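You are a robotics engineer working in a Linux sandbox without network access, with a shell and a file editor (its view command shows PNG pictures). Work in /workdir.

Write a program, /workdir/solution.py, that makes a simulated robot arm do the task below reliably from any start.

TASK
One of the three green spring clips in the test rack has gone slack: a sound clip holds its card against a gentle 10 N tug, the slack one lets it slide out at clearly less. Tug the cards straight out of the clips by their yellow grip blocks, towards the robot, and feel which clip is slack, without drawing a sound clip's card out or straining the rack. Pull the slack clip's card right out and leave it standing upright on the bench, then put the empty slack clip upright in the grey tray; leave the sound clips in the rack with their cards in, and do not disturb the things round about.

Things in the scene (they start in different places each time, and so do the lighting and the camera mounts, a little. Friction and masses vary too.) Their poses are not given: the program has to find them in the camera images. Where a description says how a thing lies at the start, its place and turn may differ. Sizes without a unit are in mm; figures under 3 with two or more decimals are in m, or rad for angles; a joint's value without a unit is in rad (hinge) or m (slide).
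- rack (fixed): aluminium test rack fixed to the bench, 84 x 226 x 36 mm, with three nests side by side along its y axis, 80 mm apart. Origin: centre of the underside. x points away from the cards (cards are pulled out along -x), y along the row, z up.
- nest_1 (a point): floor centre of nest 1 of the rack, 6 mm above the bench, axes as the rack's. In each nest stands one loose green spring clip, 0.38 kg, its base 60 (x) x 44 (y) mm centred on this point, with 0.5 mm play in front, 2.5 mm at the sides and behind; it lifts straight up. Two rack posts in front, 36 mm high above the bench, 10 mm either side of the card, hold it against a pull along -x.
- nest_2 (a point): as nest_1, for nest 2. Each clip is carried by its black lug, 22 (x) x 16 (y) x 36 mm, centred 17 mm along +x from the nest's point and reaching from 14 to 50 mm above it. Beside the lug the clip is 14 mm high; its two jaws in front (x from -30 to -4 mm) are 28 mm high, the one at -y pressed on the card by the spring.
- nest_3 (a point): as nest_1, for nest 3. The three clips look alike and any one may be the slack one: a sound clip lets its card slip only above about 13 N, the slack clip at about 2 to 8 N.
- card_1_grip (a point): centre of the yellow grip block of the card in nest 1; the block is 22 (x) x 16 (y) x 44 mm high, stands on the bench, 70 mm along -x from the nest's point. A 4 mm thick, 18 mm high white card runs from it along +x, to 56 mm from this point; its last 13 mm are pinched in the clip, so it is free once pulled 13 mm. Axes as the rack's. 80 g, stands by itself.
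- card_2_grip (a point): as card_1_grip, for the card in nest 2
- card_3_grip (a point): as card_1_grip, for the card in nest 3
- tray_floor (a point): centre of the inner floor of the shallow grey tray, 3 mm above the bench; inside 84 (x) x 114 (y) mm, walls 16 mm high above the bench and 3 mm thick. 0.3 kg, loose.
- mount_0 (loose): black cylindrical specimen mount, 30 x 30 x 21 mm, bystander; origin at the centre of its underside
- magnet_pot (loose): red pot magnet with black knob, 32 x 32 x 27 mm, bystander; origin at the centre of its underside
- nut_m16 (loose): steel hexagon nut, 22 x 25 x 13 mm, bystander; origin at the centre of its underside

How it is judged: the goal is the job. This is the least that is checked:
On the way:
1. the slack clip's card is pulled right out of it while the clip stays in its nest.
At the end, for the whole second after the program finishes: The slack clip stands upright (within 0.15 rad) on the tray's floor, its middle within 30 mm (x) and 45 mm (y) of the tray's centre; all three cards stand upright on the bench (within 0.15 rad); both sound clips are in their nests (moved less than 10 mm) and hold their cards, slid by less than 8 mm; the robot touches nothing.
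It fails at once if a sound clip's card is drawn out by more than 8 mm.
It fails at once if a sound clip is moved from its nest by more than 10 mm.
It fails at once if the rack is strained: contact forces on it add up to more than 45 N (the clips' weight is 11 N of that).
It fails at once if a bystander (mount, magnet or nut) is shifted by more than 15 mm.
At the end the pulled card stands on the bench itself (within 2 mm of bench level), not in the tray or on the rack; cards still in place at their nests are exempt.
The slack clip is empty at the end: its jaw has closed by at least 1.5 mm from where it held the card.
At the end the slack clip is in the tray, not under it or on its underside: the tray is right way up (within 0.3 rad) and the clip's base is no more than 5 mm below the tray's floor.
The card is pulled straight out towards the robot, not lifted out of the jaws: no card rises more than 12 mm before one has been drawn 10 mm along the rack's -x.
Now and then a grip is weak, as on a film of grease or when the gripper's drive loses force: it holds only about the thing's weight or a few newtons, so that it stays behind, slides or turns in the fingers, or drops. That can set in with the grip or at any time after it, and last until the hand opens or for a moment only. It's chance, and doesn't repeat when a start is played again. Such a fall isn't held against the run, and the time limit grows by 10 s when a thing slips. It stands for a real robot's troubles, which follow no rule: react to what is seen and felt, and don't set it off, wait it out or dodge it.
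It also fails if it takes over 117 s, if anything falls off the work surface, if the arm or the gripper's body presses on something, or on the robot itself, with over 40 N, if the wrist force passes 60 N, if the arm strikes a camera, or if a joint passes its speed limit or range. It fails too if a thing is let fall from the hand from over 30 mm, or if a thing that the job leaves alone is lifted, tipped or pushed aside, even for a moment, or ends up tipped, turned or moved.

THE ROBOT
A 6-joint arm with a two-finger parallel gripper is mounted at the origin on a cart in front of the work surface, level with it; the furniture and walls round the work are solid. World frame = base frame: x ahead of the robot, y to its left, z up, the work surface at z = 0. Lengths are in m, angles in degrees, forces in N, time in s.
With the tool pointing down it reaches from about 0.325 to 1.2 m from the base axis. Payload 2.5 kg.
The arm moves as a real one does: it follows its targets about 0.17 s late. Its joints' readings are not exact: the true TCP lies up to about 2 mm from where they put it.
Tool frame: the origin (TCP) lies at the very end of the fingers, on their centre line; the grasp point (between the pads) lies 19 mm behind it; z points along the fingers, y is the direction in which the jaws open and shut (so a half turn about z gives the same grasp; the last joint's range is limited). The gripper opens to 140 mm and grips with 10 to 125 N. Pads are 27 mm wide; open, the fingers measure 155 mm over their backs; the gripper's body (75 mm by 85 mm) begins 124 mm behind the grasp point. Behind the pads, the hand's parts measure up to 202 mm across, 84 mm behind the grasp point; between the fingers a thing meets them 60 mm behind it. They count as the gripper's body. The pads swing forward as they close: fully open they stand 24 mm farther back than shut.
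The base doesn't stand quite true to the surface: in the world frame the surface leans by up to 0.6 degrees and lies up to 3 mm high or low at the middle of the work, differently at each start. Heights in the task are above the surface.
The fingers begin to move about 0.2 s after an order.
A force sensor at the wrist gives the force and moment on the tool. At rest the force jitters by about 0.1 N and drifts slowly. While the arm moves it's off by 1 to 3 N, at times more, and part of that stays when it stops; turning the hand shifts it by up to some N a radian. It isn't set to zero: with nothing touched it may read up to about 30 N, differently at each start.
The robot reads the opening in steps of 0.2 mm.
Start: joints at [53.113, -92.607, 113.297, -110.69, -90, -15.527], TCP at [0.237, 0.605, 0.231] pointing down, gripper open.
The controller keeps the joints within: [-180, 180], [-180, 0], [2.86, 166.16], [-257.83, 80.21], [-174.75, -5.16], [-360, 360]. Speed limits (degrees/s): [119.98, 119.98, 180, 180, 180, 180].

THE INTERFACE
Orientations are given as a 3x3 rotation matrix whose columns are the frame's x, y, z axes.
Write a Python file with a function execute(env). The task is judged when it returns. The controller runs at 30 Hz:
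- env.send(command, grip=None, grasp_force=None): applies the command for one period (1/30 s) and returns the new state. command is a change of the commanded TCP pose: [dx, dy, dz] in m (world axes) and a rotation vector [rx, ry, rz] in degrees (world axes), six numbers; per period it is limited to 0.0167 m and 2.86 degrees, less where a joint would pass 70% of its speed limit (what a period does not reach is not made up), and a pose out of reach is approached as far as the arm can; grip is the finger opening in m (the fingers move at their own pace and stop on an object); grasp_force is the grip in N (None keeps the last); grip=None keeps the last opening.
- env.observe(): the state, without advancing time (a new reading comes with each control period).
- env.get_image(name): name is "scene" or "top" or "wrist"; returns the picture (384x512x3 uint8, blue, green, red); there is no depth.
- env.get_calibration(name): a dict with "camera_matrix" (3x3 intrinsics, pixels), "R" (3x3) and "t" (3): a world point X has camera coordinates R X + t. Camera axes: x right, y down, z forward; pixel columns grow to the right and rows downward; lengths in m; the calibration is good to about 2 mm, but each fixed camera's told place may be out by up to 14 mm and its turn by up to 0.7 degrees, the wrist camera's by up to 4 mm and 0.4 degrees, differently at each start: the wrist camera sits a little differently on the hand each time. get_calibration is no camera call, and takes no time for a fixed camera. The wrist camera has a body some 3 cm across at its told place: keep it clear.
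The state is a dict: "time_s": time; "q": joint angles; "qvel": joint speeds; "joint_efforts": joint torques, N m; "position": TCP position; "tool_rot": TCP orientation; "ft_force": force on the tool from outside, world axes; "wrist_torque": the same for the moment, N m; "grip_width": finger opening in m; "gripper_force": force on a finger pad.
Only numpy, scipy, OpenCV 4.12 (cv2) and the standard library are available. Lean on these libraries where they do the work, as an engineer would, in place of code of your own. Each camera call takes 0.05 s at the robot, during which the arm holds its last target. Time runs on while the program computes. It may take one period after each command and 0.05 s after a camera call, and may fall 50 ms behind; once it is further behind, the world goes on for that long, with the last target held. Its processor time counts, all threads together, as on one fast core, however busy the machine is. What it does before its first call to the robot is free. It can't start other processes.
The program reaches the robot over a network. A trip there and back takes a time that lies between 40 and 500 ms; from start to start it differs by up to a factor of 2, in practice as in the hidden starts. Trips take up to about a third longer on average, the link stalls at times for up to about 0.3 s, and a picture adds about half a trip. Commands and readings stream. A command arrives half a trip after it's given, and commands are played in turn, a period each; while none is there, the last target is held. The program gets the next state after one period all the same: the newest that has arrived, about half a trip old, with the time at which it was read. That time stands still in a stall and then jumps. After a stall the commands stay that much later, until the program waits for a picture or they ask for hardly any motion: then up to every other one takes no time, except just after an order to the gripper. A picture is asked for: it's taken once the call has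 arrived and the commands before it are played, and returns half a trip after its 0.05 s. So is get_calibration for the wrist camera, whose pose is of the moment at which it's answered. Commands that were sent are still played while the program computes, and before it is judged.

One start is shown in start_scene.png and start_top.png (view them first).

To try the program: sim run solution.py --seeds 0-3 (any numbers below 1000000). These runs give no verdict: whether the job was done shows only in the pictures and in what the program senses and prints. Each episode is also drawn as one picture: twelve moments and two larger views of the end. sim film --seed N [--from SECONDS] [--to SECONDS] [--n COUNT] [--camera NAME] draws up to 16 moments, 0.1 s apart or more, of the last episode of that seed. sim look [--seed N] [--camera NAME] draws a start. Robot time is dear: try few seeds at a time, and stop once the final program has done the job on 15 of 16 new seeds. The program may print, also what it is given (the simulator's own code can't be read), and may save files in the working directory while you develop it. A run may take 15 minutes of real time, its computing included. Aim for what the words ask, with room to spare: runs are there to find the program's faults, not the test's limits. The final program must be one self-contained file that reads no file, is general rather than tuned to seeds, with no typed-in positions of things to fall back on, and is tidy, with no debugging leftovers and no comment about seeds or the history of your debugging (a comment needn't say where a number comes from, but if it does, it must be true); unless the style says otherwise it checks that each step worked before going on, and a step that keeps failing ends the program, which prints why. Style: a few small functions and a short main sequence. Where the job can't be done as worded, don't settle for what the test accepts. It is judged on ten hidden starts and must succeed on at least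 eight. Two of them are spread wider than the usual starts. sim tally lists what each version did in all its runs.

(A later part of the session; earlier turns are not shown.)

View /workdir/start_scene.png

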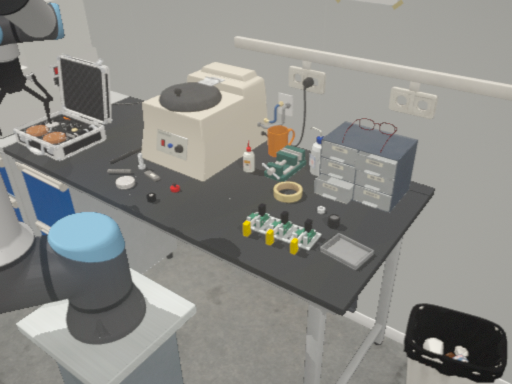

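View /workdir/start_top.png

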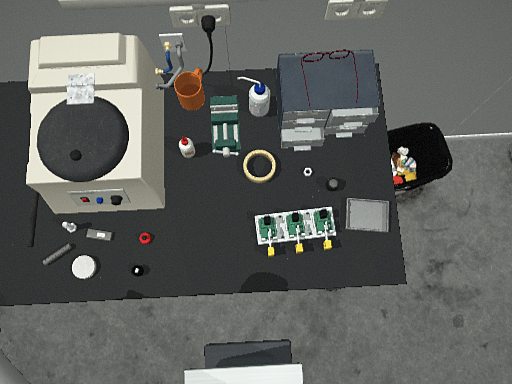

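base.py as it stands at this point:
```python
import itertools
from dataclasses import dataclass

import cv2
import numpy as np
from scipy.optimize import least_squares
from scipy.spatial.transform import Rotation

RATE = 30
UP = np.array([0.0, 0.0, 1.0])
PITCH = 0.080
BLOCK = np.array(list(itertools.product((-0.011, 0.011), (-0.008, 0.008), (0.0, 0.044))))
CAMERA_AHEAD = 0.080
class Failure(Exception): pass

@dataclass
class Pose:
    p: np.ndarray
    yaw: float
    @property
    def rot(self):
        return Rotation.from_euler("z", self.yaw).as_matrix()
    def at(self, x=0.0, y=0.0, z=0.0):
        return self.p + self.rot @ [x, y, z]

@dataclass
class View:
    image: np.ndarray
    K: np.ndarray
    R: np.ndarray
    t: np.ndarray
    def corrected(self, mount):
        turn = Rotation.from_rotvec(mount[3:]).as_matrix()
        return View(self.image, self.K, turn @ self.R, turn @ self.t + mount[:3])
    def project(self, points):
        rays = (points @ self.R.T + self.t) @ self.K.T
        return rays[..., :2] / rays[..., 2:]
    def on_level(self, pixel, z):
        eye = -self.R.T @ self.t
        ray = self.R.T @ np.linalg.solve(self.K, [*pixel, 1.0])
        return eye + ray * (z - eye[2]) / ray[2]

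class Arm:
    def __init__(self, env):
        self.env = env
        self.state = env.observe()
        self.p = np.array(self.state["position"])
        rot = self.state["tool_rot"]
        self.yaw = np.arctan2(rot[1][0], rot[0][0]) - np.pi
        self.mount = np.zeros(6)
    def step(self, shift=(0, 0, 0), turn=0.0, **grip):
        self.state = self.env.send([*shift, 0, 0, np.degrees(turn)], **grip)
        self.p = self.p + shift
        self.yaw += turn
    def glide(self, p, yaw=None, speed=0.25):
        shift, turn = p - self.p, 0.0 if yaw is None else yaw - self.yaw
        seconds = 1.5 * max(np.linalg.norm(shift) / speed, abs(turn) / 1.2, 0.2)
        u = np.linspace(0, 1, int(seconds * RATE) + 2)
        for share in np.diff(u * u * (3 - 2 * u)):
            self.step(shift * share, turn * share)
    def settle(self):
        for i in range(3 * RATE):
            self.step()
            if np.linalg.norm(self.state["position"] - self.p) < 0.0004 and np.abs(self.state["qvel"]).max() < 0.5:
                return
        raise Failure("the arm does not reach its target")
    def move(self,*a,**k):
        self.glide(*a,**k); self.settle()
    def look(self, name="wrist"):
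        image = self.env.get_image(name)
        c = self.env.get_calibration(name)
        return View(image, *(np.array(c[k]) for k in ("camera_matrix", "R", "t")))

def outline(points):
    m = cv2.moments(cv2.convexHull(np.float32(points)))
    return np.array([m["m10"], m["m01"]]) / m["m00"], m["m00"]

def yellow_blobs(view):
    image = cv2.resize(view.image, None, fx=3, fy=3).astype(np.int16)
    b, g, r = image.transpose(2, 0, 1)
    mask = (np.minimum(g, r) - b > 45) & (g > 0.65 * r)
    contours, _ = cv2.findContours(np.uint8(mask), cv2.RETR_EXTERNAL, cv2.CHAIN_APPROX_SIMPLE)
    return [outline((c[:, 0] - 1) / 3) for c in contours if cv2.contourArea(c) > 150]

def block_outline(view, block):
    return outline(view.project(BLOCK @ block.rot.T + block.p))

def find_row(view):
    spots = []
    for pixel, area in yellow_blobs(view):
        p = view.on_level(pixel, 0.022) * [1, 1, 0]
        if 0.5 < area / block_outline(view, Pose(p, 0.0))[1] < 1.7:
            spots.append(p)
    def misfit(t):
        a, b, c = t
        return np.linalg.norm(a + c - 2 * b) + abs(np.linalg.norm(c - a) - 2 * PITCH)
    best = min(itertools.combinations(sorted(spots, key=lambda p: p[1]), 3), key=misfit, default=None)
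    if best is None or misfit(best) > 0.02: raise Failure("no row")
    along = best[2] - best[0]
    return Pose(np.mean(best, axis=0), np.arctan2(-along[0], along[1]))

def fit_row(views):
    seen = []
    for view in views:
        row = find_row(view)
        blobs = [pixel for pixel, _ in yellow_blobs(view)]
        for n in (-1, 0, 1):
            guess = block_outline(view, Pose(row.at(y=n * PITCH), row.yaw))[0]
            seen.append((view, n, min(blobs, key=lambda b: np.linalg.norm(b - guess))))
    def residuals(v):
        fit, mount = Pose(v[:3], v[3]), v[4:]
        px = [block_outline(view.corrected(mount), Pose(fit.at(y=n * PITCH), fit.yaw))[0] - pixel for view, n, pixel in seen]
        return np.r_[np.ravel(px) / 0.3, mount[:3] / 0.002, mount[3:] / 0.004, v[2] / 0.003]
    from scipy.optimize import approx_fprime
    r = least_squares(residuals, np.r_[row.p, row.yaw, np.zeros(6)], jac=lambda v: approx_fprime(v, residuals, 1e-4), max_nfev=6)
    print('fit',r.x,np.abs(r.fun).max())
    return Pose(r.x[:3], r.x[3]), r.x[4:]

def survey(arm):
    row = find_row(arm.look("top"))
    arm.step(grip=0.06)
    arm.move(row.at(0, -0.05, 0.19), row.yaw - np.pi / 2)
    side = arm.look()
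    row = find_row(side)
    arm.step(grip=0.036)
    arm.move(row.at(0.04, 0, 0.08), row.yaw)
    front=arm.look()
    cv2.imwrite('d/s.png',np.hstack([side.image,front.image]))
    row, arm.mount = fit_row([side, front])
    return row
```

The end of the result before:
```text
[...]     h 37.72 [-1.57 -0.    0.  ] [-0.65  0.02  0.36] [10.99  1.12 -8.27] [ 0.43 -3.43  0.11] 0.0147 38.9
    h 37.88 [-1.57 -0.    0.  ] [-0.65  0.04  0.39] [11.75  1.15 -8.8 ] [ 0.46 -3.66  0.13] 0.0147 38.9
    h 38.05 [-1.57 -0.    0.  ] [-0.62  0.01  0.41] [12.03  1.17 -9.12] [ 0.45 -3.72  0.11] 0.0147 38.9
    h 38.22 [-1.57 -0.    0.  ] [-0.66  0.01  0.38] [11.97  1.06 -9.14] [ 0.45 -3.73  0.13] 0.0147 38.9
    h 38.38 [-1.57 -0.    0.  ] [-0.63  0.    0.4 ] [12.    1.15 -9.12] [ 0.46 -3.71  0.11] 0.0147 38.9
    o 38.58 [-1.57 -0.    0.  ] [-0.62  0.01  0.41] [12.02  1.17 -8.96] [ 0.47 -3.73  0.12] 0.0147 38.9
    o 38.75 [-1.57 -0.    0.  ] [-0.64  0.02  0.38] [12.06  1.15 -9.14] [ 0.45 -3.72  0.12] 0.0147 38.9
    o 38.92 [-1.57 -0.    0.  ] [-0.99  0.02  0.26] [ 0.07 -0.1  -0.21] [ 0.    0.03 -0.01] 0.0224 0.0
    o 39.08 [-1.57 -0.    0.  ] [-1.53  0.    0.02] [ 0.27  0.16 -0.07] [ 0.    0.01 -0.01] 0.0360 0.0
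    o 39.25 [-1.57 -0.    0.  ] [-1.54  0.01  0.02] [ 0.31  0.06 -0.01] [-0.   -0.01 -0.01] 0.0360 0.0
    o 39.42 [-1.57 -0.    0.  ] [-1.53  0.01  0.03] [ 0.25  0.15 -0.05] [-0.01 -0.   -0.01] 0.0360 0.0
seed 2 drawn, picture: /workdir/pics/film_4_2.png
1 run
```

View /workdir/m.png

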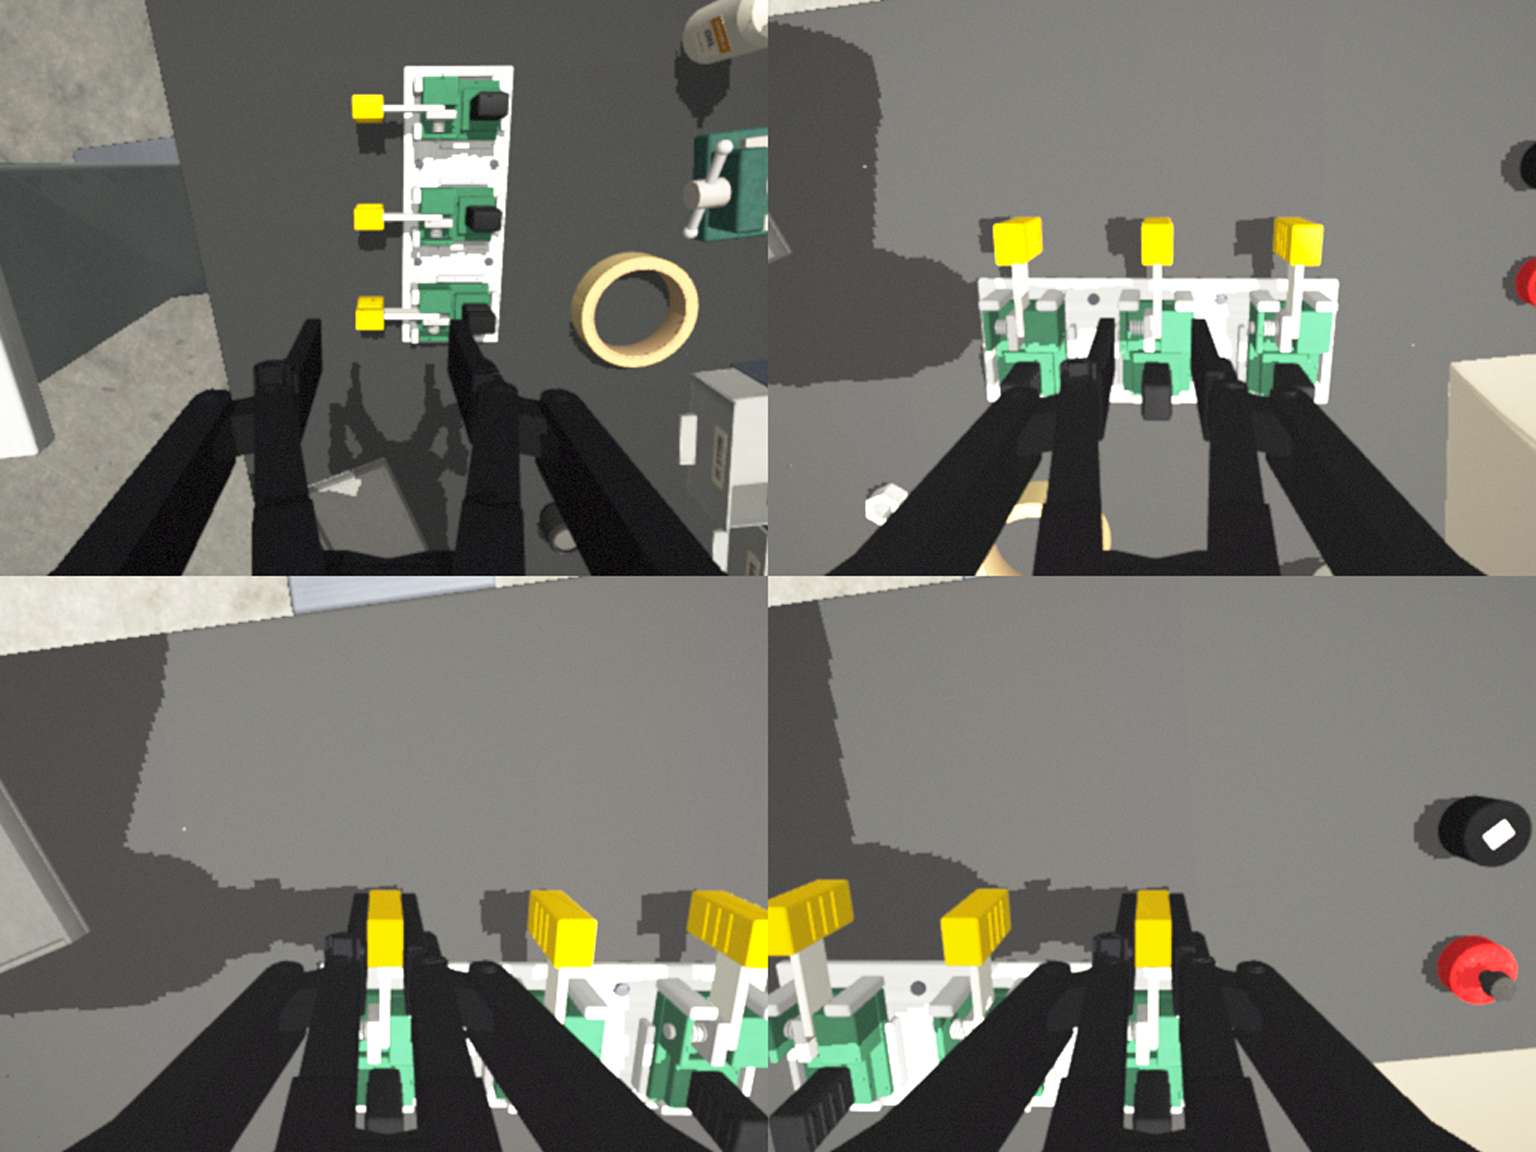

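```bash
cd /workdir; for s in $(seq 13 40); do sim look --seed $s --camera top >/dev/null; done
cat > tray.py <<'E'
TRAY_OUTER = np.array([0.090, 0.120])
def plan_view(view, centre, half, cell):
    """The picture redrawn on the level of `centre`: columns along world x, rows along world y."""
    corner = centre - [*half, 0]
    to_pixel = view.K @ np.column_stack([view.R[:, 0] * cell, view.R[:, 1] * cell, view.R @ corner + view.t])
    size = [int(2 * h / cell) for h in half]
    plan = cv2.warpPerspective(view.image, to_pixel, size, flags=cv2.INTER_LINEAR | cv2.WARP_INVERSE_MAP, borderMode=cv2.BORDER_REPLICATE)
    return plan, lambda col, row: corner + [col * cell, row * cell, 0]

def find_tray(view, near, half, cell, yaws):
    plan, to_world = plan_view(view, near + 0.016 * UP, half, cell)
    shade = cv2.GaussianBlur(np.log(plan.min(axis=2) + np.float32(10)), (0, 0), 1.0)
    slope = np.dstack(np.gradient(shade)[::-1])
    slope /= np.linalg.norm(slope, axis=2, keepdims=True) + 0.03
    reach = int(0.08 / cell)
    best = (-1.0, None, None)
    for yaw in yaws:
        axes = Pose(near, yaw).rot[:2, :2].T
        rim = np.zeros((2 * reach + 1, 2 * reach + 1, 2), np.float32)
        for a, b in ((0, 1), (1, 0)):
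            for side in (-1, 1):
                points = (side * TRAY_OUTER[a] * axes[a] + np.outer(np.linspace(-1, 1, 50), TRAY_OUTER[b] * axes[b])) / 2
                col, row = np.round(points / cell + reach).astype(int).T
                np.add.at(rim, (row, col), -side * axes[a] / 200)
        _, score, _, (col, row) = cv2.minMaxLoc(cv2.matchTemplate(slope, rim, cv2.TM_CCORR))
        if score > best[0]:
            best = (score, to_world(col + reach, row + reach) - 0.016 * UP, yaw)
    return best
E
cat > t2.py <<'E'
exec(open('base.py').read()); exec(open('tray.py').read())
import pickle,time
np.set_printoptions(precision=3,suppress=True)
c=pickle.load(open('d/p0.pkl','rb'))['top'][1]
out=[]
for s in range(1,41):
    v=View(cv2.imread(f'pics/look_{s}.png'),c['camera_matrix'],c['R'],c['t'])
    row=find_row(v); t=time.time()
    sc,p,yaw=find_tray(v,row.at(.07),(.3,.75),.003,np.radians(np.arange(-90,90,5)))
    print(s,row.p,round(np.degrees(row.yaw)),round(sc,2),p,round(np.degrees(yaw)),round(time.time()-t,2))
    im=v.image.copy(); T=Pose(p,yaw)
    cv2.polylines(im,[np.int32(v.project(np.array([T.at(a*.045,b*.06,.016) for a,b in((1,1),(1,-1),(-1,-1),(-1,1))])).round())],1,(0,0,255))
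    out.append(im[130:310,120:440])
cv2.imwrite('m.png',np.vstack([np.hstack(out[i:i+5]) for i in range(0,40,5)]))
D,L=pickle.load(open('d/p1.pkl','rb'));im,c,s=D['e']
print(find_tray(View(im,c['camera_matrix'],c['R'],c['t']),np.array([.48,-.32,0]),(.13,.13),.001,np.radians(np.arange(-10,10,1.5))))
E
python3 t2.py
```

View /workdir/m.png

```text
1 [ 0.422 -0.064  0.   ] 4 0.87 [ 0.438 -0.273  0.   ] 5 1.1
2 [0.48  0.037 0.   ] -6 0.87 [ 0.439 -0.256  0.   ] 15 1.14
3 [ 0.424 -0.013  0.   ] -9 0.86 [ 0.4   -0.268  0.   ] 5 1.15
4 [ 0.436 -0.047  0.   ] 2 0.86 [ 0.527 -0.371  0.   ] 25 1.17
5 [0.447 0.126 0.   ] 10 0.86 [ 0.462 -0.306  0.   ] 0 1.13
6 [ 0.458 -0.02   0.   ] 13 0.85 [ 0.484 -0.259  0.   ] -5 1.15
7 [ 0.434 -0.016  0.   ] -1 0.85 [ 0.489 -0.263  0.   ] -25 1.19
8 [0.43  0.042 0.   ] 14 0.87 [ 0.423 -0.366  0.   ] -15 1.15
9 [0.421 0.021 0.   ] -13 0.86 [ 0.411 -0.294  0.   ] -5 1.14
10 [0.426 0.065 0.   ] -13 0.85 [ 0.581 -0.349  0.   ] 25 1.08
11 [ 0.407 -0.044  0.   ] -7 0.87 [ 0.407 -0.277  0.   ] -20 1.16
12 [0.393 0.147 0.   ] 24 0.87 [ 0.421 -0.208  0.   ] 10 0.99
13 [0.44  0.037 0.   ] 3 0.85 [ 0.392 -0.295  0.   ] 0 1.0
14 [ 0.395 -0.137  0.   ] 8 0.86 [ 0.506 -0.382  0.   ] 10 1.16
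15 [0.463 0.14  0.   ] 10 0.85 [ 0.454 -0.214  0.   ] -25 0.97
16 [ 0.436 -0.059  0.   ] -3 0.85 [ 0.448 -0.315  0.   ] 5 0.92
17 [ 0.501 -0.004  0.   ] 2 0.83 [ 0.394 -0.392  0.   ] 5 1.08
18 [ 0.421 -0.041  0.   ] -1 0.86 [ 0.476 -0.303  0.   ] -10 1.09
19 [0.441 0.065 0.   ] -10 0.86 [ 0.477 -0.227  0.   ] 15 1.01
20 [ 0.409 -0.089  0.   ] -24 0.81 [ 0.395 -0.34   0.   ] 5 0.96
21 [ 0.412 -0.033  0.   ] -23 0.86 [ 0.398 -0.255  0.   ] 0 1.05
22 [ 0.459 -0.053  0.   ] -1 0.87 [ 0.454 -0.267  0.   ] -20 1.11
23 [ 0.446 -0.018  0.   ] -18 0.88 [ 0.446 -0.288  0.   ] 10 1.11
24 [ 0.427 -0.1    0.   ] -31 0.86 [ 0.521 -0.384  0.   ] -10 1.1
25 [0.496 0.04  0.   ] -8 0.84 [ 0.455 -0.366  0.   ] 10 1.09
26 [0.448 0.05  0.   ] 4 0.86 [ 0.47  -0.257  0.   ] -25 1.11
27 [0.442 0.001 0.   ] -28 0.86 [ 0.446 -0.239  0.   ] 15 1.1
28 [0.462 0.038 0.   ] -26 0.86 [ 0.441 -0.359  0.   ] -15 1.17
29 [0.427 0.005 0.   ] -22 0.86 [ 0.495 -0.331  0.   ] 10 1.29
30 [ 0.433 -0.037  0.   ] -5 0.82 [ 0.452 -0.376  0.   ] -5 1.16
31 [ 0.426 -0.082  0.   ] -14 0.85 [ 0.491 -0.305  0.   ] -5 1.16
32 [0.433 0.103 0.   ] 10 0.85 [ 0.421 -0.23   0.   ] 25 1.08
33 [ 0.406 -0.062  0.   ] -9 0.86 [ 0.418 -0.27   0.   ] -15 1.21
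34 [0.456 0.135 0.   ] 8 0.85 [ 0.468 -0.381  0.   ] 5 1.07
35 [ 0.459 -0.111  0.   ] 16 0.85 [ 0.554 -0.373  0.   ] -5 1.11
36 [ 0.434 -0.027  0.   ] 12 0.84 [ 0.479 -0.367  0.   ] -15 1.11
37 [0.478 0.055 0.   ] 22 0.86 [ 0.411 -0.315  0.   ] -5 0.99
38 [ 0.411 -0.03   0.   ] 10 0.86 [ 0.441 -0.24   0.   ] -25 1.13
39 [0.477 0.064 0.   ] 3 0.85 [ 0.412 -0.389  0.   ] -10 1.1
40 [0.474 0.018 0.   ] -38 0.85 [ 0.406 -0.334  0.   ] -20 1.15
(0.826087474822998, array([ 0.483, -0.318,  0.   ]), np.float64(0.008726646259971648))
```

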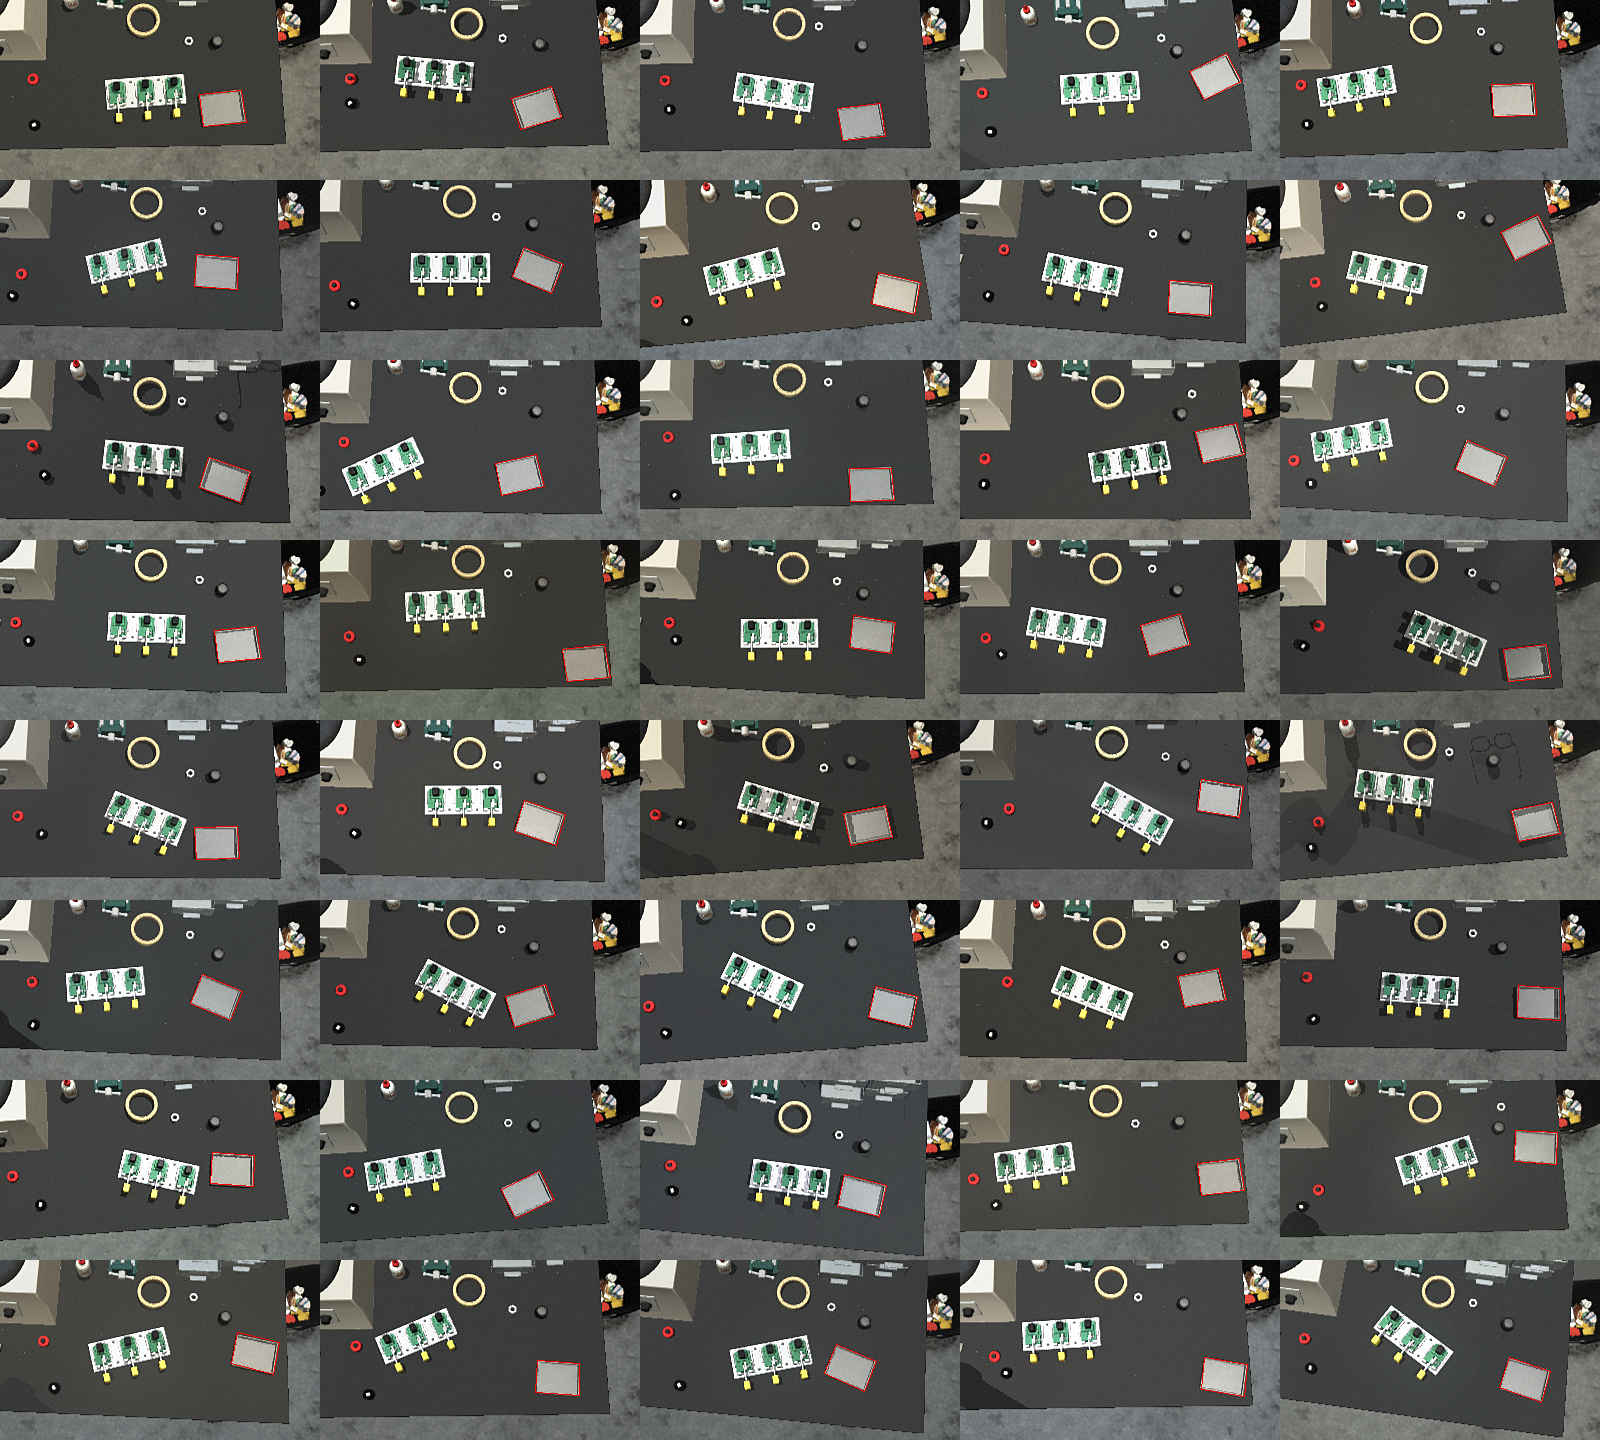

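```bash
cd /workdir; cat > solution.py <<'E'
"""Find the slack spring clip by feel, draw its card out and put the empty clip in the tray.

Lengths are in m, forces in N and angles in rad. The hand always points down.
"""
import itertools
from dataclasses import dataclass, replace

import cv2
import numpy as np
from scipy.optimize import approx_fprime, least_squares
from scipy.spatial.transform import Rotation

RATE = 30
UP = np.array([0.0, 0.0, 1.0])
TRIES = 4

# The things.
PITCH = 0.080
BLOCK_CORNERS = np.array(list(itertools.product((-0.011, 0.011), (-0.008, 0.008), (0.0, 0.044))))
BLOCK_TO_NEST = 0.070
LUG_X = 0.017
CLIP_BASE = np.array([0.060, 0.044])
NEST_FLOOR = 0.006
TRAY_OUTSIDE = np.array([0.090, 0.120])
TRAY_FLOOR = 0.003
TRAY_RIM = 0.016

# The hand.
CAMERA_OFFSET = 0.080            # the wrist camera is this far along -x of the hand's pose
OPEN = 0.036
GRIP_FORCE = 50.0
BLOCK_GRIP_Z = 0.010             # heights of the fingertips above the bench
LUG_GRIP_Z = 0.028
CLEAR_Z = 0.075

# The test.
TUGS = (10.0, 11.5)              # the firmer tug is used only if all three cards hold the first
STIFFNESS = np.array([10e3, 15e3, 25e3])   # N/m, of the hand on a held card: along, across, up
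TUG_TRAVEL = 0.0035              # a hand that gets this far is not being held
SLID = 0.002                     # well beyond the clip's play in its nest
DRAW = 0.022                     # frees the card, yet keeps it back from the bench's edge


class Failure(Exception):
    """A step did not work and cannot be put right."""


@dataclass
class Pose:
    """An upright frame: its origin and its turn about the vertical."""
    p: np.ndarray
    yaw: float

    @property
    def rot(self):
        return Rotation.from_euler("z", self.yaw).as_matrix()

    def at(self, x=0.0, y=0.0, z=0.0):
        return self.p + self.rot @ [x, y, z]

    def shifted(self, x=0.0, y=0.0):
        return Pose(self.at(x, y), self.yaw)

    def local(self, point):
        return (point - self.p) @ self.rot


@dataclass
class View:
    """A picture with the calibration of the camera that took it."""
    image: np.ndarray
    K: np.ndarray
    R: np.ndarray
    t: np.ndarray

    def corrected(self, mount):
        """The view with the camera's mounting error (shift, rotation vector) taken out."""
        turn = Rotation.from_rotvec(mount[3:]).as_matrix()
        return replace(self, R=turn @ self.R, t=turn @ self.t + mount[:3])

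    def project(self, points):
        rays = (points @ self.R.T + self.t) @ self.K.T
        return rays[..., :2] / rays[..., 2:]

    def on_level(self, pixel, z):
        eye = -self.R.T @ self.t
        ray = self.R.T @ np.linalg.solve(self.K, [*pixel, 1.0])
        return eye + ray * (z - eye[2]) / ray[2]

    def plan(self, frame, height, half, cell):
        """The picture redrawn on a level above `frame`: columns along its x, rows along its y."""
        corner = frame.at(-half[0], -half[1], height)
        to_pixel = self.K @ np.column_stack([self.R @ frame.rot[:, :2] * cell, self.R @ corner + self.t])
        return cv2.warpPerspective(self.image, to_pixel, [round(2 * h / cell) for h in half],
                                   flags=cv2.INTER_LINEAR | cv2.WARP_INVERSE_MAP,
                                   borderMode=cv2.BORDER_REPLICATE)


class Arm:
    """Keeps track of the commanded pose. At yaw 0 the wrist camera is on the robot's side."""

    def __init__(self, env):
        self.env = env
        self.state = env.observe()
        self.p = np.array(self.state["position"])
        tool = self.state["tool_rot"]
        self.yaw = np.arctan2(tool[1][0], tool[0][0]) - np.pi
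        self.mount = np.zeros(6)
        self.waits = []

    @property
    def lag(self):
        """Seconds from giving a command to reading its effect."""
        return max(np.median(self.waits), 0.35)

    def step(self, shift=(0.0, 0.0, 0.0), turn=0.0, **grip):
        self.state = self.env.send([*shift, 0.0, 0.0, np.degrees(turn)], **grip)
        self.p = self.p + shift
        self.yaw += turn

    def wait(self, done, why):
        """Hold still until done(state); returns the seconds it took."""
        for n in range(4 * RATE):
            self.step()
            if done(self.state):
                return n / RATE
        raise Failure(why)

    def glide(self, p, yaw=None, speed=0.25):
        """Send a smooth straight move without waiting for the arm to arrive."""
        shift, turn = p - self.p, 0.0 if yaw is None else yaw - self.yaw
        seconds = 1.5 * max(np.linalg.norm(shift) / speed, abs(turn) / 1.0, 0.2)
        u = np.linspace(0, 1, int(seconds * RATE) + 2)
        for share in np.diff(u * u * (3 - 2 * u)):
            self.step(shift * share, turn * share)

    def move(self, p, yaw=None, speed=0.25):
        self.glide(p, yaw, speed)
        self.waits.append(self.wait(
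            lambda s: np.linalg.norm(s["position"] - self.p) < 0.002 and np.abs(s["qvel"]).max() < 0.5,
            "the arm does not reach its target"))

    def rise(self):
        self.glide(self.p + UP * max(CLEAR_Z - self.p[2], 0.0), speed=0.15)

    def resting_force(self):
        readings = []
        for _ in range(6):
            self.step()
            readings.append(self.state["ft_force"])
        return np.mean(readings, axis=0)

    def open(self):
        self.step(grip=OPEN)
        self.wait(lambda s: abs(s["grip_width"] - OPEN) < 0.002, "the hand does not open")

    def close(self):
        """Close on a block or lug; slowly, because the pads swing down as they shut."""
        for width in np.linspace(0.020, 0.012, 20):
            self.step(grip=width, grasp_force=GRIP_FORCE)
        self.step(grip=0.0)
        for _ in range(int((self.lag + 0.2) * RATE)):
            self.step()

    def holds_something(self):
        return 0.010 < self.state["grip_width"] < 0.026

    def look(self, camera="wrist"):
        image = self.env.get_image(camera)
        calibration = self.env.get_calibration(camera)
        view = View(image, *(np.array(calibration[key]) for key in ("camera_matrix", "R", "t")))
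        return view.corrected(self.mount) if camera == "wrist" else view

    def look_down_on(self, pose):
        self.rise()
        self.move(pose.at(CAMERA_OFFSET, 0.0, 0.10), pose.yaw)
        return self.look()


# ---------------------------------------------------------------- seeing

def outline(points):
    """Centre and area of the convex hull of some pixels."""
    m = cv2.moments(cv2.convexHull(np.float32(points)))
    return np.array([m["m10"], m["m01"]]) / m["m00"], m["m00"]


def block_outline(view, block):
    return outline(view.project(BLOCK_CORNERS @ block.rot.T + block.p))


def yellow_outlines(view):
    b, g, r = cv2.resize(view.image, None, fx=3, fy=3).astype(np.int16).transpose(2, 0, 1)
    mask = (np.minimum(g, r) - b > 45) & (3 * g > 2 * r)
    contours, _ = cv2.findContours(np.uint8(mask), cv2.RETR_EXTERNAL, cv2.CHAIN_APPROX_SIMPLE)
    return [outline((c[:, 0] - 1) / 3) for c in contours if cv2.contourArea(c) > 150]


def green_mask(image):
    return cv2.inRange(cv2.cvtColor(image, cv2.COLOR_BGR2HSV), (55, 60, 45), (85, 255, 255))


def find_row(view):
    """Rough pose of the middle grip block, and the pixels of all three from -y to +y."""
    spots = []
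    for pixel, area in yellow_outlines(view):
        foot = view.on_level(pixel, 0.022) * [1, 1, 0]
        if 0.5 < area / block_outline(view, Pose(foot, 0.0))[1] < 1.7:
            spots.append((foot, pixel))

    def misfit(three):
        a, b, c = (foot for foot, _ in three)
        return np.linalg.norm(a + c - 2 * b) + abs(np.linalg.norm(c - a) - 2 * PITCH)

    spots.sort(key=lambda spot: spot[0][1])
    best = min(itertools.combinations(spots, 3), key=misfit, default=None)
    if best is None or misfit(best) > 0.02:
        raise Failure("no row of three yellow grip blocks in view")
    feet, pixels = zip(*best)
    along = feet[2] - feet[0]
    return Pose(np.mean(feet, axis=0), np.arctan2(-along[0], along[1])), pixels


def fit_row(views):
    """Fit the row's pose and the camera's mounting error to views taken a quarter turn apart."""
    rows, pixels = zip(*(find_row(view) for view in views))

    def residuals(v):
        row, mount = Pose(v[:3], v[3]), v[4:]
        model = [[block_outline(view.corrected(mount), row.shifted(y=n * PITCH))[0] for n in (-1, 0, 1)]
                 for view in views]
        return np.r_[np.subtract(model, pixels).ravel() / 0.3, mount[:3] / 0.002, mount[3:] / 0.004, v[2] / 0.003]

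    fit = least_squares(residuals, np.r_[rows[-1].p, rows[-1].yaw, np.zeros(6)],
                        jac=lambda v: approx_fprime(v, residuals, 1e-4), max_nfev=4)
    if np.abs(fit.fun).max() > 8:
        raise Failure("the wrist pictures do not agree on where the rack is")
    return Pose(fit.x[:3], fit.x[3]), fit.x[4:]


def find_block(view, guess):
    """The upright grip block nearest to `guess`."""
    centre, area = block_outline(view, guess)
    like = [pixel for pixel, size in yellow_outlines(view) if 0.6 < size / area < 1.5]
    shifts = [view.on_level(pixel, 0.025) - view.on_level(centre, 0.025) for pixel in like]
    shift = min(shifts, key=np.linalg.norm, default=None)
    if shift is None or np.linalg.norm(shift) > PITCH / 2:
        raise Failure("the card is not standing where it should be")
    return Pose(guess.p + shift, guess.yaw)


def find_tray(view, near, half, cell, turns):
    """Match the tray's outline, light on the dark bench, within `half` of the pose `near`."""
    plan = view.plan(near, TRAY_RIM, half, cell)
    shade = cv2.GaussianBlur(np.log(plan.min(axis=2) + np.float32(10)), (0, 0), 1.0)
    slope = np.dstack(np.gradient(shade)[::-1])
    slope /= np.linalg.norm(slope, axis=2, keepdims=True) + 0.03
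    reach = int(0.08 / cell)
    matches = []
    for turn in np.radians(turns):
        axes = Pose(near.p, turn).rot[:2, :2].T
        rim = np.zeros((2 * reach + 1, 2 * reach + 1, 2), np.float32)
        for a, side in itertools.product((0, 1), (-1, 1)):
            edge = np.outer(np.linspace(-1, 1, 50), TRAY_OUTSIDE[1 - a] * axes[1 - a])
            col, row = np.round((side * TRAY_OUTSIDE[a] * axes[a] + edge) / (2 * cell) + reach).astype(int).T
            np.add.at(rim, (row, col), -side * axes[a] / 200)
        _, score, _, spot = cv2.minMaxLoc(cv2.matchTemplate(slope, rim, cv2.TM_CCORR))
        matches.append((score, spot, turn))
    score, spot, turn = max(matches)
    if score < 0.4:
        raise Failure("no tray in view")
    return Pose(near.at(*(np.add(spot, reach) * cell - half)), near.yaw + turn)


def find_clip(view, near, others):
    """The clip nearest to `near` that is none of `others`, and whether it stands upright."""
    half, cell = np.array([0.13, 0.20]), 0.001
    plan = view.plan(near, 0.022, half, cell)
    mask = cv2.morphologyEx(green_mask(plan), cv2.MORPH_OPEN, np.ones((2, 2)))
    mask = cv2.morphologyEx(mask, cv2.MORPH_CLOSE, np.ones((9, 9)))
    found = []
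    for contour in cv2.findContours(mask, cv2.RETR_EXTERNAL, cv2.CHAIN_APPROX_SIMPLE)[0]:
        centre, size, angle = cv2.minAreaRect(contour)
        clip = Pose(near.at(*(np.multiply(centre, cell) - half)), near.yaw + np.radians(angle + 90 * (size[1] > size[0])))
        if cv2.contourArea(contour) > 500 and all(np.linalg.norm(clip.p - other.p) > 0.025 for other in others):
            found.append((clip, np.sort(size)[::-1] * cell))
    if not found:
        raise Failure("the slack clip is not in view")
    clip, size = min(found, key=lambda f: np.linalg.norm(f[0].p - near.p))
    top = view.plan(clip, 0.035, (0.025, 0.005), cell).max(axis=2)
    if top[:, -12:].mean() > top[:, :12].mean():   # the black lug marks the +x end
        clip.yaw += np.pi
    clip.yaw = (clip.yaw + 4.2) % (2 * np.pi) - 4.2   # within the last joint's range
    return clip, bool(np.all(np.abs(size - CLIP_BASE) < 0.009))


def clip_in_hand(arm):
    """Front, left and right edge of the gripped clip, as seen from the hand."""
    nose = Pose(np.array(arm.state["position"]), arm.yaw).shifted(x=-0.045)
    cell = 0.0005
    mask = cv2.morphologyEx(green_mask(arm.look().plan(nose, 0.0, (0.025, 0.035), cell)), cv2.MORPH_OPEN, np.ones((3, 3)))
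    x, y, _, width = cv2.boundingRect(mask)
    return np.array([x, y, y + width]) * cell


# ---------------------------------------------------------------- the cards

def survey_rack(arm, overview):
    """Look at the rack from two sides, calibrate the wrist camera and return the three grip blocks."""
    row, _ = find_row(overview)
    arm.step(grip=0.07)
    arm.move(row.at(0.0, -0.05, 0.19), row.yaw - np.pi / 2)
    side = arm.look()
    row, _ = find_row(side)
    arm.step(grip=OPEN)
    arm.move(row.at(0.04, 0.0, 0.08), row.yaw)
    row, arm.mount = fit_row([side, arm.look()])
    return [row.shifted(y=n * PITCH) for n in (-1, 0, 1)]


def grip_block(arm):
    """Close on the block between the fingers; returns the force reading with nothing touched."""
    zero = arm.resting_force()
    arm.close()
    if not arm.holds_something():
        raise Failure("the fingers missed the grip block")
    return zero


def pull(arm, zero, travel, limit, speed=None):
    """Pull along the hand's -x, giving way sideways and upwards. True if the pull reached `limit`.

    Without a speed the pull slows down as the force grows, so that it does not overshoot.
    """
    start = Pose(arm.p, arm.yaw)
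    gain = 0.5 / arm.lag / STIFFNESS
    force = np.zeros(3)
    for _ in range(20 * RATE):
        force += 0.4 * ((arm.state["ft_force"] - zero) @ start.rot - force)
        if force[0] >= limit:
            return True
        if -start.local(arm.p if speed else arm.state["position"])[0] >= travel:
            return False
        velocity = gain * force
        velocity[0] = -(speed or gain[0] * (limit + 1.0 - max(force[0], 0.0)))
        arm.step(start.rot @ velocity / RATE)
    raise Failure("the pull neither builds up force nor gets anywhere")


def card_slides(arm, block, tug):
    """Tug a card. The camera tells a card that slides in its clip from fingers that slide on the card."""
    arm.rise()
    arm.glide(block.at(z=CLEAR_Z), block.yaw)
    arm.move(block.at(z=BLOCK_GRIP_Z), speed=0.12)
    before = find_block(arm.look(), block)
    for _ in range(TRIES):
        held = pull(arm, grip_block(arm), TUG_TRAVEL, tug)
        if held:
            arm.glide(block.at(z=BLOCK_GRIP_Z))
            arm.open()
            return False
        arm.open()
        if -before.local(find_block(arm.look(), before).p)[0] > SLID:
            return True
        print("the fingers slid on the grip block; gripping again")
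        arm.move(block.at(z=BLOCK_GRIP_Z))
    raise Failure("the fingers keep sliding on the grip block")


def find_slack(arm, blocks):
    for tug in TUGS:
        for n, block in enumerate(blocks):
            if card_slides(arm, block, tug):
                print(f"card {n + 1} slides at less than {tug:g} N: its clip is the slack one")
                return n
            print(f"card {n + 1} holds {tug:g} N")
    raise Failure("all three clips hold their cards")


def draw_card(arm, home):
    """Slide the card along the bench until it stands clear of its clip."""
    block = home
    for _ in range(TRIES + 1):
        block = find_block(arm.look(), block)
        remaining = DRAW + home.local(block.p)[0]
        if remaining < 0.003:
            return
        arm.move(block.at(z=BLOCK_GRIP_Z), speed=0.05)
        pull(arm, grip_block(arm), remaining, 15.0, speed=0.008)
        arm.move(arm.p)
        arm.open()
    raise Failure("the slack clip's card does not come out")


# ---------------------------------------------------------------- the clip

def survey_tray(arm, guess):
    view = arm.look_down_on(guess)
    return find_tray(view, guess, (0.125, 0.125), 0.001, np.arange(-8, 9, 2))


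def feel_down(arm, lowest, speed):
    """Go down until something bears the hand up, at most to `lowest`. True if something did."""
    zero, force = arm.resting_force()[2], 0.0
    while arm.p[2] > lowest and force < 5.0:
        arm.step(-UP * speed / RATE)
        force += 0.4 * (arm.state["ft_force"][2] - zero - force)
    return force >= 5.0


def set_down(arm, level, slipped):
    """Stand the clip on whatever is under it, about `level` high, and let go."""
    if not slipped:
        arm.move(np.r_[arm.p[:2], level + 0.006], speed=0.08)
    feel_down(arm, level - 0.010, (0.002 if slipped else 0.001) / arm.lag)
    arm.open()


def carry_clip(arm, clip, tray, nests):
    """One try at taking the clip to the tray. If the grip gives, the clip is set down or left."""
    grip_z = clip.p[2] + LUG_GRIP_Z
    arm.rise()
    arm.glide(clip.at(LUG_X, 0.0, CLEAR_Z), clip.yaw)
    arm.move(clip.at(LUG_X, 0.0, LUG_GRIP_Z), speed=0.08)
    arm.close()
    if not arm.holds_something():
        return arm.open()
    gripped = clip_in_hand(arm)

    def slipped():
        change = clip_in_hand(arm) - gripped
        return abs(change[0]) > 0.005 or abs(change[2] - change[1]) > 0.0015

    arm.move(clip.at(LUG_X + 0.001, 0.0, LUG_GRIP_Z + 0.012), speed=0.04)
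    if slipped():
        print("the clip slipped as it was lifted")
        return set_down(arm, grip_z, True)

    over_tray = tray.at(LUG_X, 0.0, LUG_GRIP_Z + 0.028)
    above = np.r_[arm.p[:2], grip_z + 0.062]
    for p, yaw in ((above, clip.yaw), (np.r_[over_tray[:2], above[2]], tray.yaw)):
        arm.glide(p, yaw, speed=0.2)
    arm.move(over_tray, speed=0.1)
    if not arm.holds_something():
        print("the clip was dropped")
        return arm.open()
    set_down(arm, tray.p[2] + LUG_GRIP_Z - NEST_FLOOR + TRAY_FLOOR, slipped())


def clip_to_tray(arm, nests, slack, tray):
    clip, sound = nests[slack], nests[:slack] + nests[slack + 1:]
    for _ in range(TRIES):
        carry_clip(arm, clip, tray, nests)
        near = Pose(np.r_[arm.p[:2], clip.p[2]], arm.yaw).shifted(x=-LUG_X)
        clip, upright = find_clip(arm.look_down_on(near), near, sound)
        if not upright:
            raise Failure("the slack clip has fallen over")
        if np.all(np.abs(tray.local(clip.p)[:2]) < (0.012, 0.025)):
            return
    raise Failure("the slack clip keeps slipping from the fingers")


def execute(env):
    arm = Arm(env)
    try:
        overview = arm.look("top")
        blocks = survey_rack(arm, overview)
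        nests = [block.shifted(x=BLOCK_TO_NEST) for block in blocks]
        tray = find_tray(overview, Pose(nests[1].p, 0.0), (0.3, 0.75), 0.003, np.arange(-90, 90, 6))
        slack = find_slack(arm, blocks)
        draw_card(arm, blocks[slack])
        clip_to_tray(arm, nests, slack, survey_tray(arm, tray))
        print("done: the card stands on the bench and the slack clip in the tray")
    except Failure as why:
        print("stopped:", why)
E
cat > devtail.py <<'E'

# ---- development logging
import pickle as _pk, os as _os
np.set_printoptions(precision=4,suppress=True,linewidth=170)
_L=[];_V=[];_E=[None]
def _now(): return _E[0].observe()['time_s']
def _wrap(name,show=lambda r:r):
    f=globals()[name]
    def g(*a,**k):
        t=_now(); i=len(_L); r=f(*a,**k)
        extra=''
        if name in('pull','feel_down'):
            arm=a[0]; R=Pose(arm.p,arm.yaw).rot; z=a[1] if name=='pull' else _L[i][1]['ft_force']
            F=np.array([(s['ft_force']-z)@R for _,s in _L[i:]])
            extra=f"lag {arm.lag:.2f} Fmax {F.max(0).round(1)} Fmin {F.min(0).round(1)} Fend {F[-3:].mean(0).round(1)} moved {((_L[-1][1]['position']-_L[i][1]['position'])@R*1e3).round(1)} z {arm.p[2]:.4f} gf {min(s['gripper_force'] for _,s in _L[i:]):.0f}"
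        print(f'  [{t:.1f}-{_now():.1f}] {name}',show(r),extra); return r
    globals()[name]=g
for _n in VERB: _wrap(_n)
_st=Arm.step;_lk=Arm.look
def _step(self,*a,**k): _st(self,*a,**k); _L.append((self.p.copy(),self.state))
def _look(self,*a,**k):
    v=_lk(self,*a,**k); _V.append((_now(),v.image,v.K,v.R,v.t,self.p.copy(),self.yaw)); return v
Arm.step=_step;Arm.look=_look
_ex=execute
def execute(env):
    _E[0]=env
    try: _ex(env)
    finally:
        key='%08x'%(int(_V[0][4][0]*1e9)&0xffffffff); print('log',key)
        _pk.dump((_L,_V),open(f'd/log_{key}.pkl','wb'))
E
cat > dev.sh <<'E'
(cat solution.py; echo "VERB='${VERB:-fit_row pull feel_down find_block find_tray find_clip clip_in_hand}'.split()"; cat ${EXTRA:-/dev/null}; cat devtail.py) > dev.py; sim run dev.py --seeds $1
E
cat > show.py <<'E'
import sys,pickle,cv2,numpy as np
L,V=pickle.load(open(f'd/log_{sys.argv[1]}.pkl','rb'))
V=V[int(sys.argv[2]) if len(sys.argv)>2 else 0:]
im=[cv2.putText(v[1].copy(),'%.1f'%v[0],(5,20),0,.7,(0,0,255),2) for v in V]
while len(im)%3: im.append(im[0]*0)
cv2.imwrite('m.png',np.vstack([np.hstack(im[i:i+3]) for i in range(0,len(im),3)]))
E
bash dev.sh 0-1
```

```text
seed 0: ran (72.16 s, 0.97 s of it while the program computed)
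  peaks (forces smoothed over 0.04 s; joint_speed as a share of its limit): {'wrist_N': 31.01, 'joint_speed': 0.32}
  printed:
      [9.4-9.4] fit_row (Pose(p=array([ 0.4585, -0.1053,  0.0023]), yaw=np.float64(-0.3971801319596354)), array([-0.0002,  0.0019, -0.0006, -0.0017,  0.0017,  0.0004])) 
      [9.4-10.0] find_tray Pose(p=array([ 0.568 , -0.3783,  0.0023]), yaw=np.float64(-0.3141592653589793)) 
      [12.7-12.8] find_block Pose(p=array([ 0.4265, -0.1782,  0.0023]), yaw=np.float64(-0.3971801319596354)) 
      [14.4-19.6] pull True lag 0.50 Fmax [10.1  0.9 11.6] Fmin [-7.2 -1.3 -7.5] Fend [10.1  0.7 -1.7] moved [-0.8  0.1 -0. ] z 0.0118 gf 49
    card 1 holds 10 N
      [23.4-23.4] find_block Pose(p=array([ 0.4578, -0.1045,  0.0023]), yaw=np.float64(-0.3971801319596354)) 
      [25.0-30.6] pull True lag 0.50 Fmax [10.1  0.7 11.8] Fmin [-7.1 -1.7 -7.8] Fend [10.1  0.4 -1.9] moved [-0.8  0.  -0. ] z 0.0117 gf 49
    card 2 holds 10 N
      [34.5-34.5] find_block Pose(p=array([ 0.4892, -0.0308,  0.0023]), yaw=np.float64(-0.3971801319596354)) 
      [36.1-40.6] pull False lag 0.50 Fmax [2.3 0.3 9.7] Fmin [-5.3 -2.1 -1.4] Fend [ 2.3  0.2 -0.3] moved [-3.6  0.   0.1] z 0.0123 gf 49
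      [41.6-41.6] find_block Pose(p=array([ 0.4859, -0.0293,  0.0023]), yaw=np.float64(-0.3971801319596354)) 
    card 3 slides at less than 10 N: its clip is the slack one
      [42.0-42.0] find_block Pose(p=array([ 0.4859, -0.0292,  0.0023]), yaw=np.float64(-0.3971801319596354)) 
      [44.0-46.3] pull False lag 0.50 Fmax [3.6 0.  9.9] Fmin [-5.8 -2.8 -1.7] Fend [ 1.4 -0.2  0.9] moved [-14.8  -0.1   0.1] z 0.0124 gf 49
      [47.7-47.7] find_block Pose(p=array([ 0.4696, -0.0222,  0.0023]), yaw=np.float64(-0.3971801319596354)) 
      [51.9-51.9] find_tray Pose(p=array([ 0.563 , -0.3777,  0.0023]), yaw=np.float64(-0.2792526803190927)) 
      [57.1-57.6] clip_in_hand [0.0205 0.014  0.058 ] 
      [58.5-59.0] clip_in_hand [0.02  0.014 0.058] 
      [62.9-63.4] clip_in_hand [0.02  0.014 0.058] 
      [64.3-68.2] feel_down True lag 0.45 Fmax [0.4 0.8 7.1] Fmin [-3.  -0.1 -0.4] Fend [-2.3  0.7  5.6] moved [ 0.1 -0.2 -7.3] z 0.0251 gf 49
      [70.7-70.7] find_clip (Pose(p=array([ 0.5632, -0.3768,  0.0023]), yaw=np.float64(-0.279252680319094)), True) 
    done: the card stands on the bench and the slack clip in the tray
    log ff0c8bd4
seed 1: ran (59.55 s, 1.28 s of it while the program computed)
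  peaks (forces smoothed over 0.04 s; joint_speed as a share of its limit): {'wrist_N': 31.85, 'joint_speed': 0.32}
  printed:
      [8.9-9.1] fit_row (Pose(p=array([ 0.4325, -0.0817,  0.0014]), yaw=np.float64(0.0665259392135901)), array([-0.002 ,  0.0012, -0.0003, -0.0013, -0.0015,  0.    ])) 
      [9.1-9.7] find_tray Pose(p=array([ 0.4394, -0.272 ,  0.0014]), yaw=np.float64(0.10471975511965978)) 
      [12.3-12.4] find_block Pose(p=array([ 0.4368, -0.1616,  0.0014]), yaw=np.float64(0.0665259392135901)) 
      [13.9-15.3] pull True lag 0.43 Fmax [10.5  4.9 11.9] Fmin [-4.9 -0.4 -7. ] Fend [10.3 -0.1 -7. ] moved [-0.6  0.1  0.2] z 0.0114 gf 49
    card 1 holds 10 N
      [19.1-19.1] find_block Pose(p=array([ 0.4319, -0.0815,  0.0014]), yaw=np.float64(0.0665259392135901)) 
      [20.7-22.2] pull True lag 0.45 Fmax [10.4  5.1 12.9] Fmin [-5.9 -0.1 -7.4] Fend [10.2  0.3 -7.4] moved [-0.7  0.1  0.2] z 0.0114 gf 49
    card 2 holds 10 N
      [26.0-26.0] find_block Pose(p=array([ 0.4269, -0.0015,  0.0014]), yaw=np.float64(0.0665259392135901)) 
      [27.5-31.4] pull False lag 0.47 Fmax [ 2.   3.7 10.4] Fmin [-4.5  0.  -1. ] Fend [ 1.6  0.6 -0.4] moved [-3.6  0.1  0. ] z 0.0115 gf 22
      [32.3-32.3] find_block Pose(p=array([ 0.4238, -0.0022,  0.0014]), yaw=np.float64(0.0665259392135901)) 
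    card 3 slides at less than 10 N: its clip is the slack one
      [32.7-32.7] find_block Pose(p=array([ 0.4238, -0.0022,  0.0014]), yaw=np.float64(0.0665259392135901)) 
      [34.6-36.9] pull False lag 0.45 Fmax [2.5 2.5 7.9] Fmin [-2.9 -0.4  0.3] Fend [ 1.3 -0.2  1.3] moved [-15.9  -0.    0.2] z 0.0115 gf 49
      [38.2-38.2] find_block Pose(p=array([ 0.4055, -0.0038,  0.0014]), yaw=np.float64(0.0665259392135901)) 
      [41.5-41.6] find_tray Pose(p=array([ 0.4505, -0.2919,  0.0014]), yaw=np.float64(0.10471975511965978)) 
      [46.2-46.6] clip_in_hand [0.0205 0.013  0.057 ] 
      [47.5-47.9] clip_in_hand [0.021  0.0125 0.057 ] 
      [51.6-52.0] clip_in_hand [0.0205 0.013  0.057 ] 
      [53.0-55.7] feel_down True lag 0.43 Fmax [ 0.3  4.5 11.2] Fmin [-2.9 -0.3 -0.2] Fend [-2.1  3.4  8.3] moved [ 0.1 -0.1 -5.1] z 0.0265 gf 49
      [58.0-58.0] find_clip (Pose(p=array([ 0.4515, -0.2913,  0.0014]), yaw=np.float64(0.10471975511965947)), True) 
    done: the card stands on the bench and the slack clip in the tray
    log fef5f49f
seed 0 drawn, picture: /workdir/pics/film_6_0.png
seed 1 drawn, picture: /workdir/pics/film_6_1.png
2 run
```

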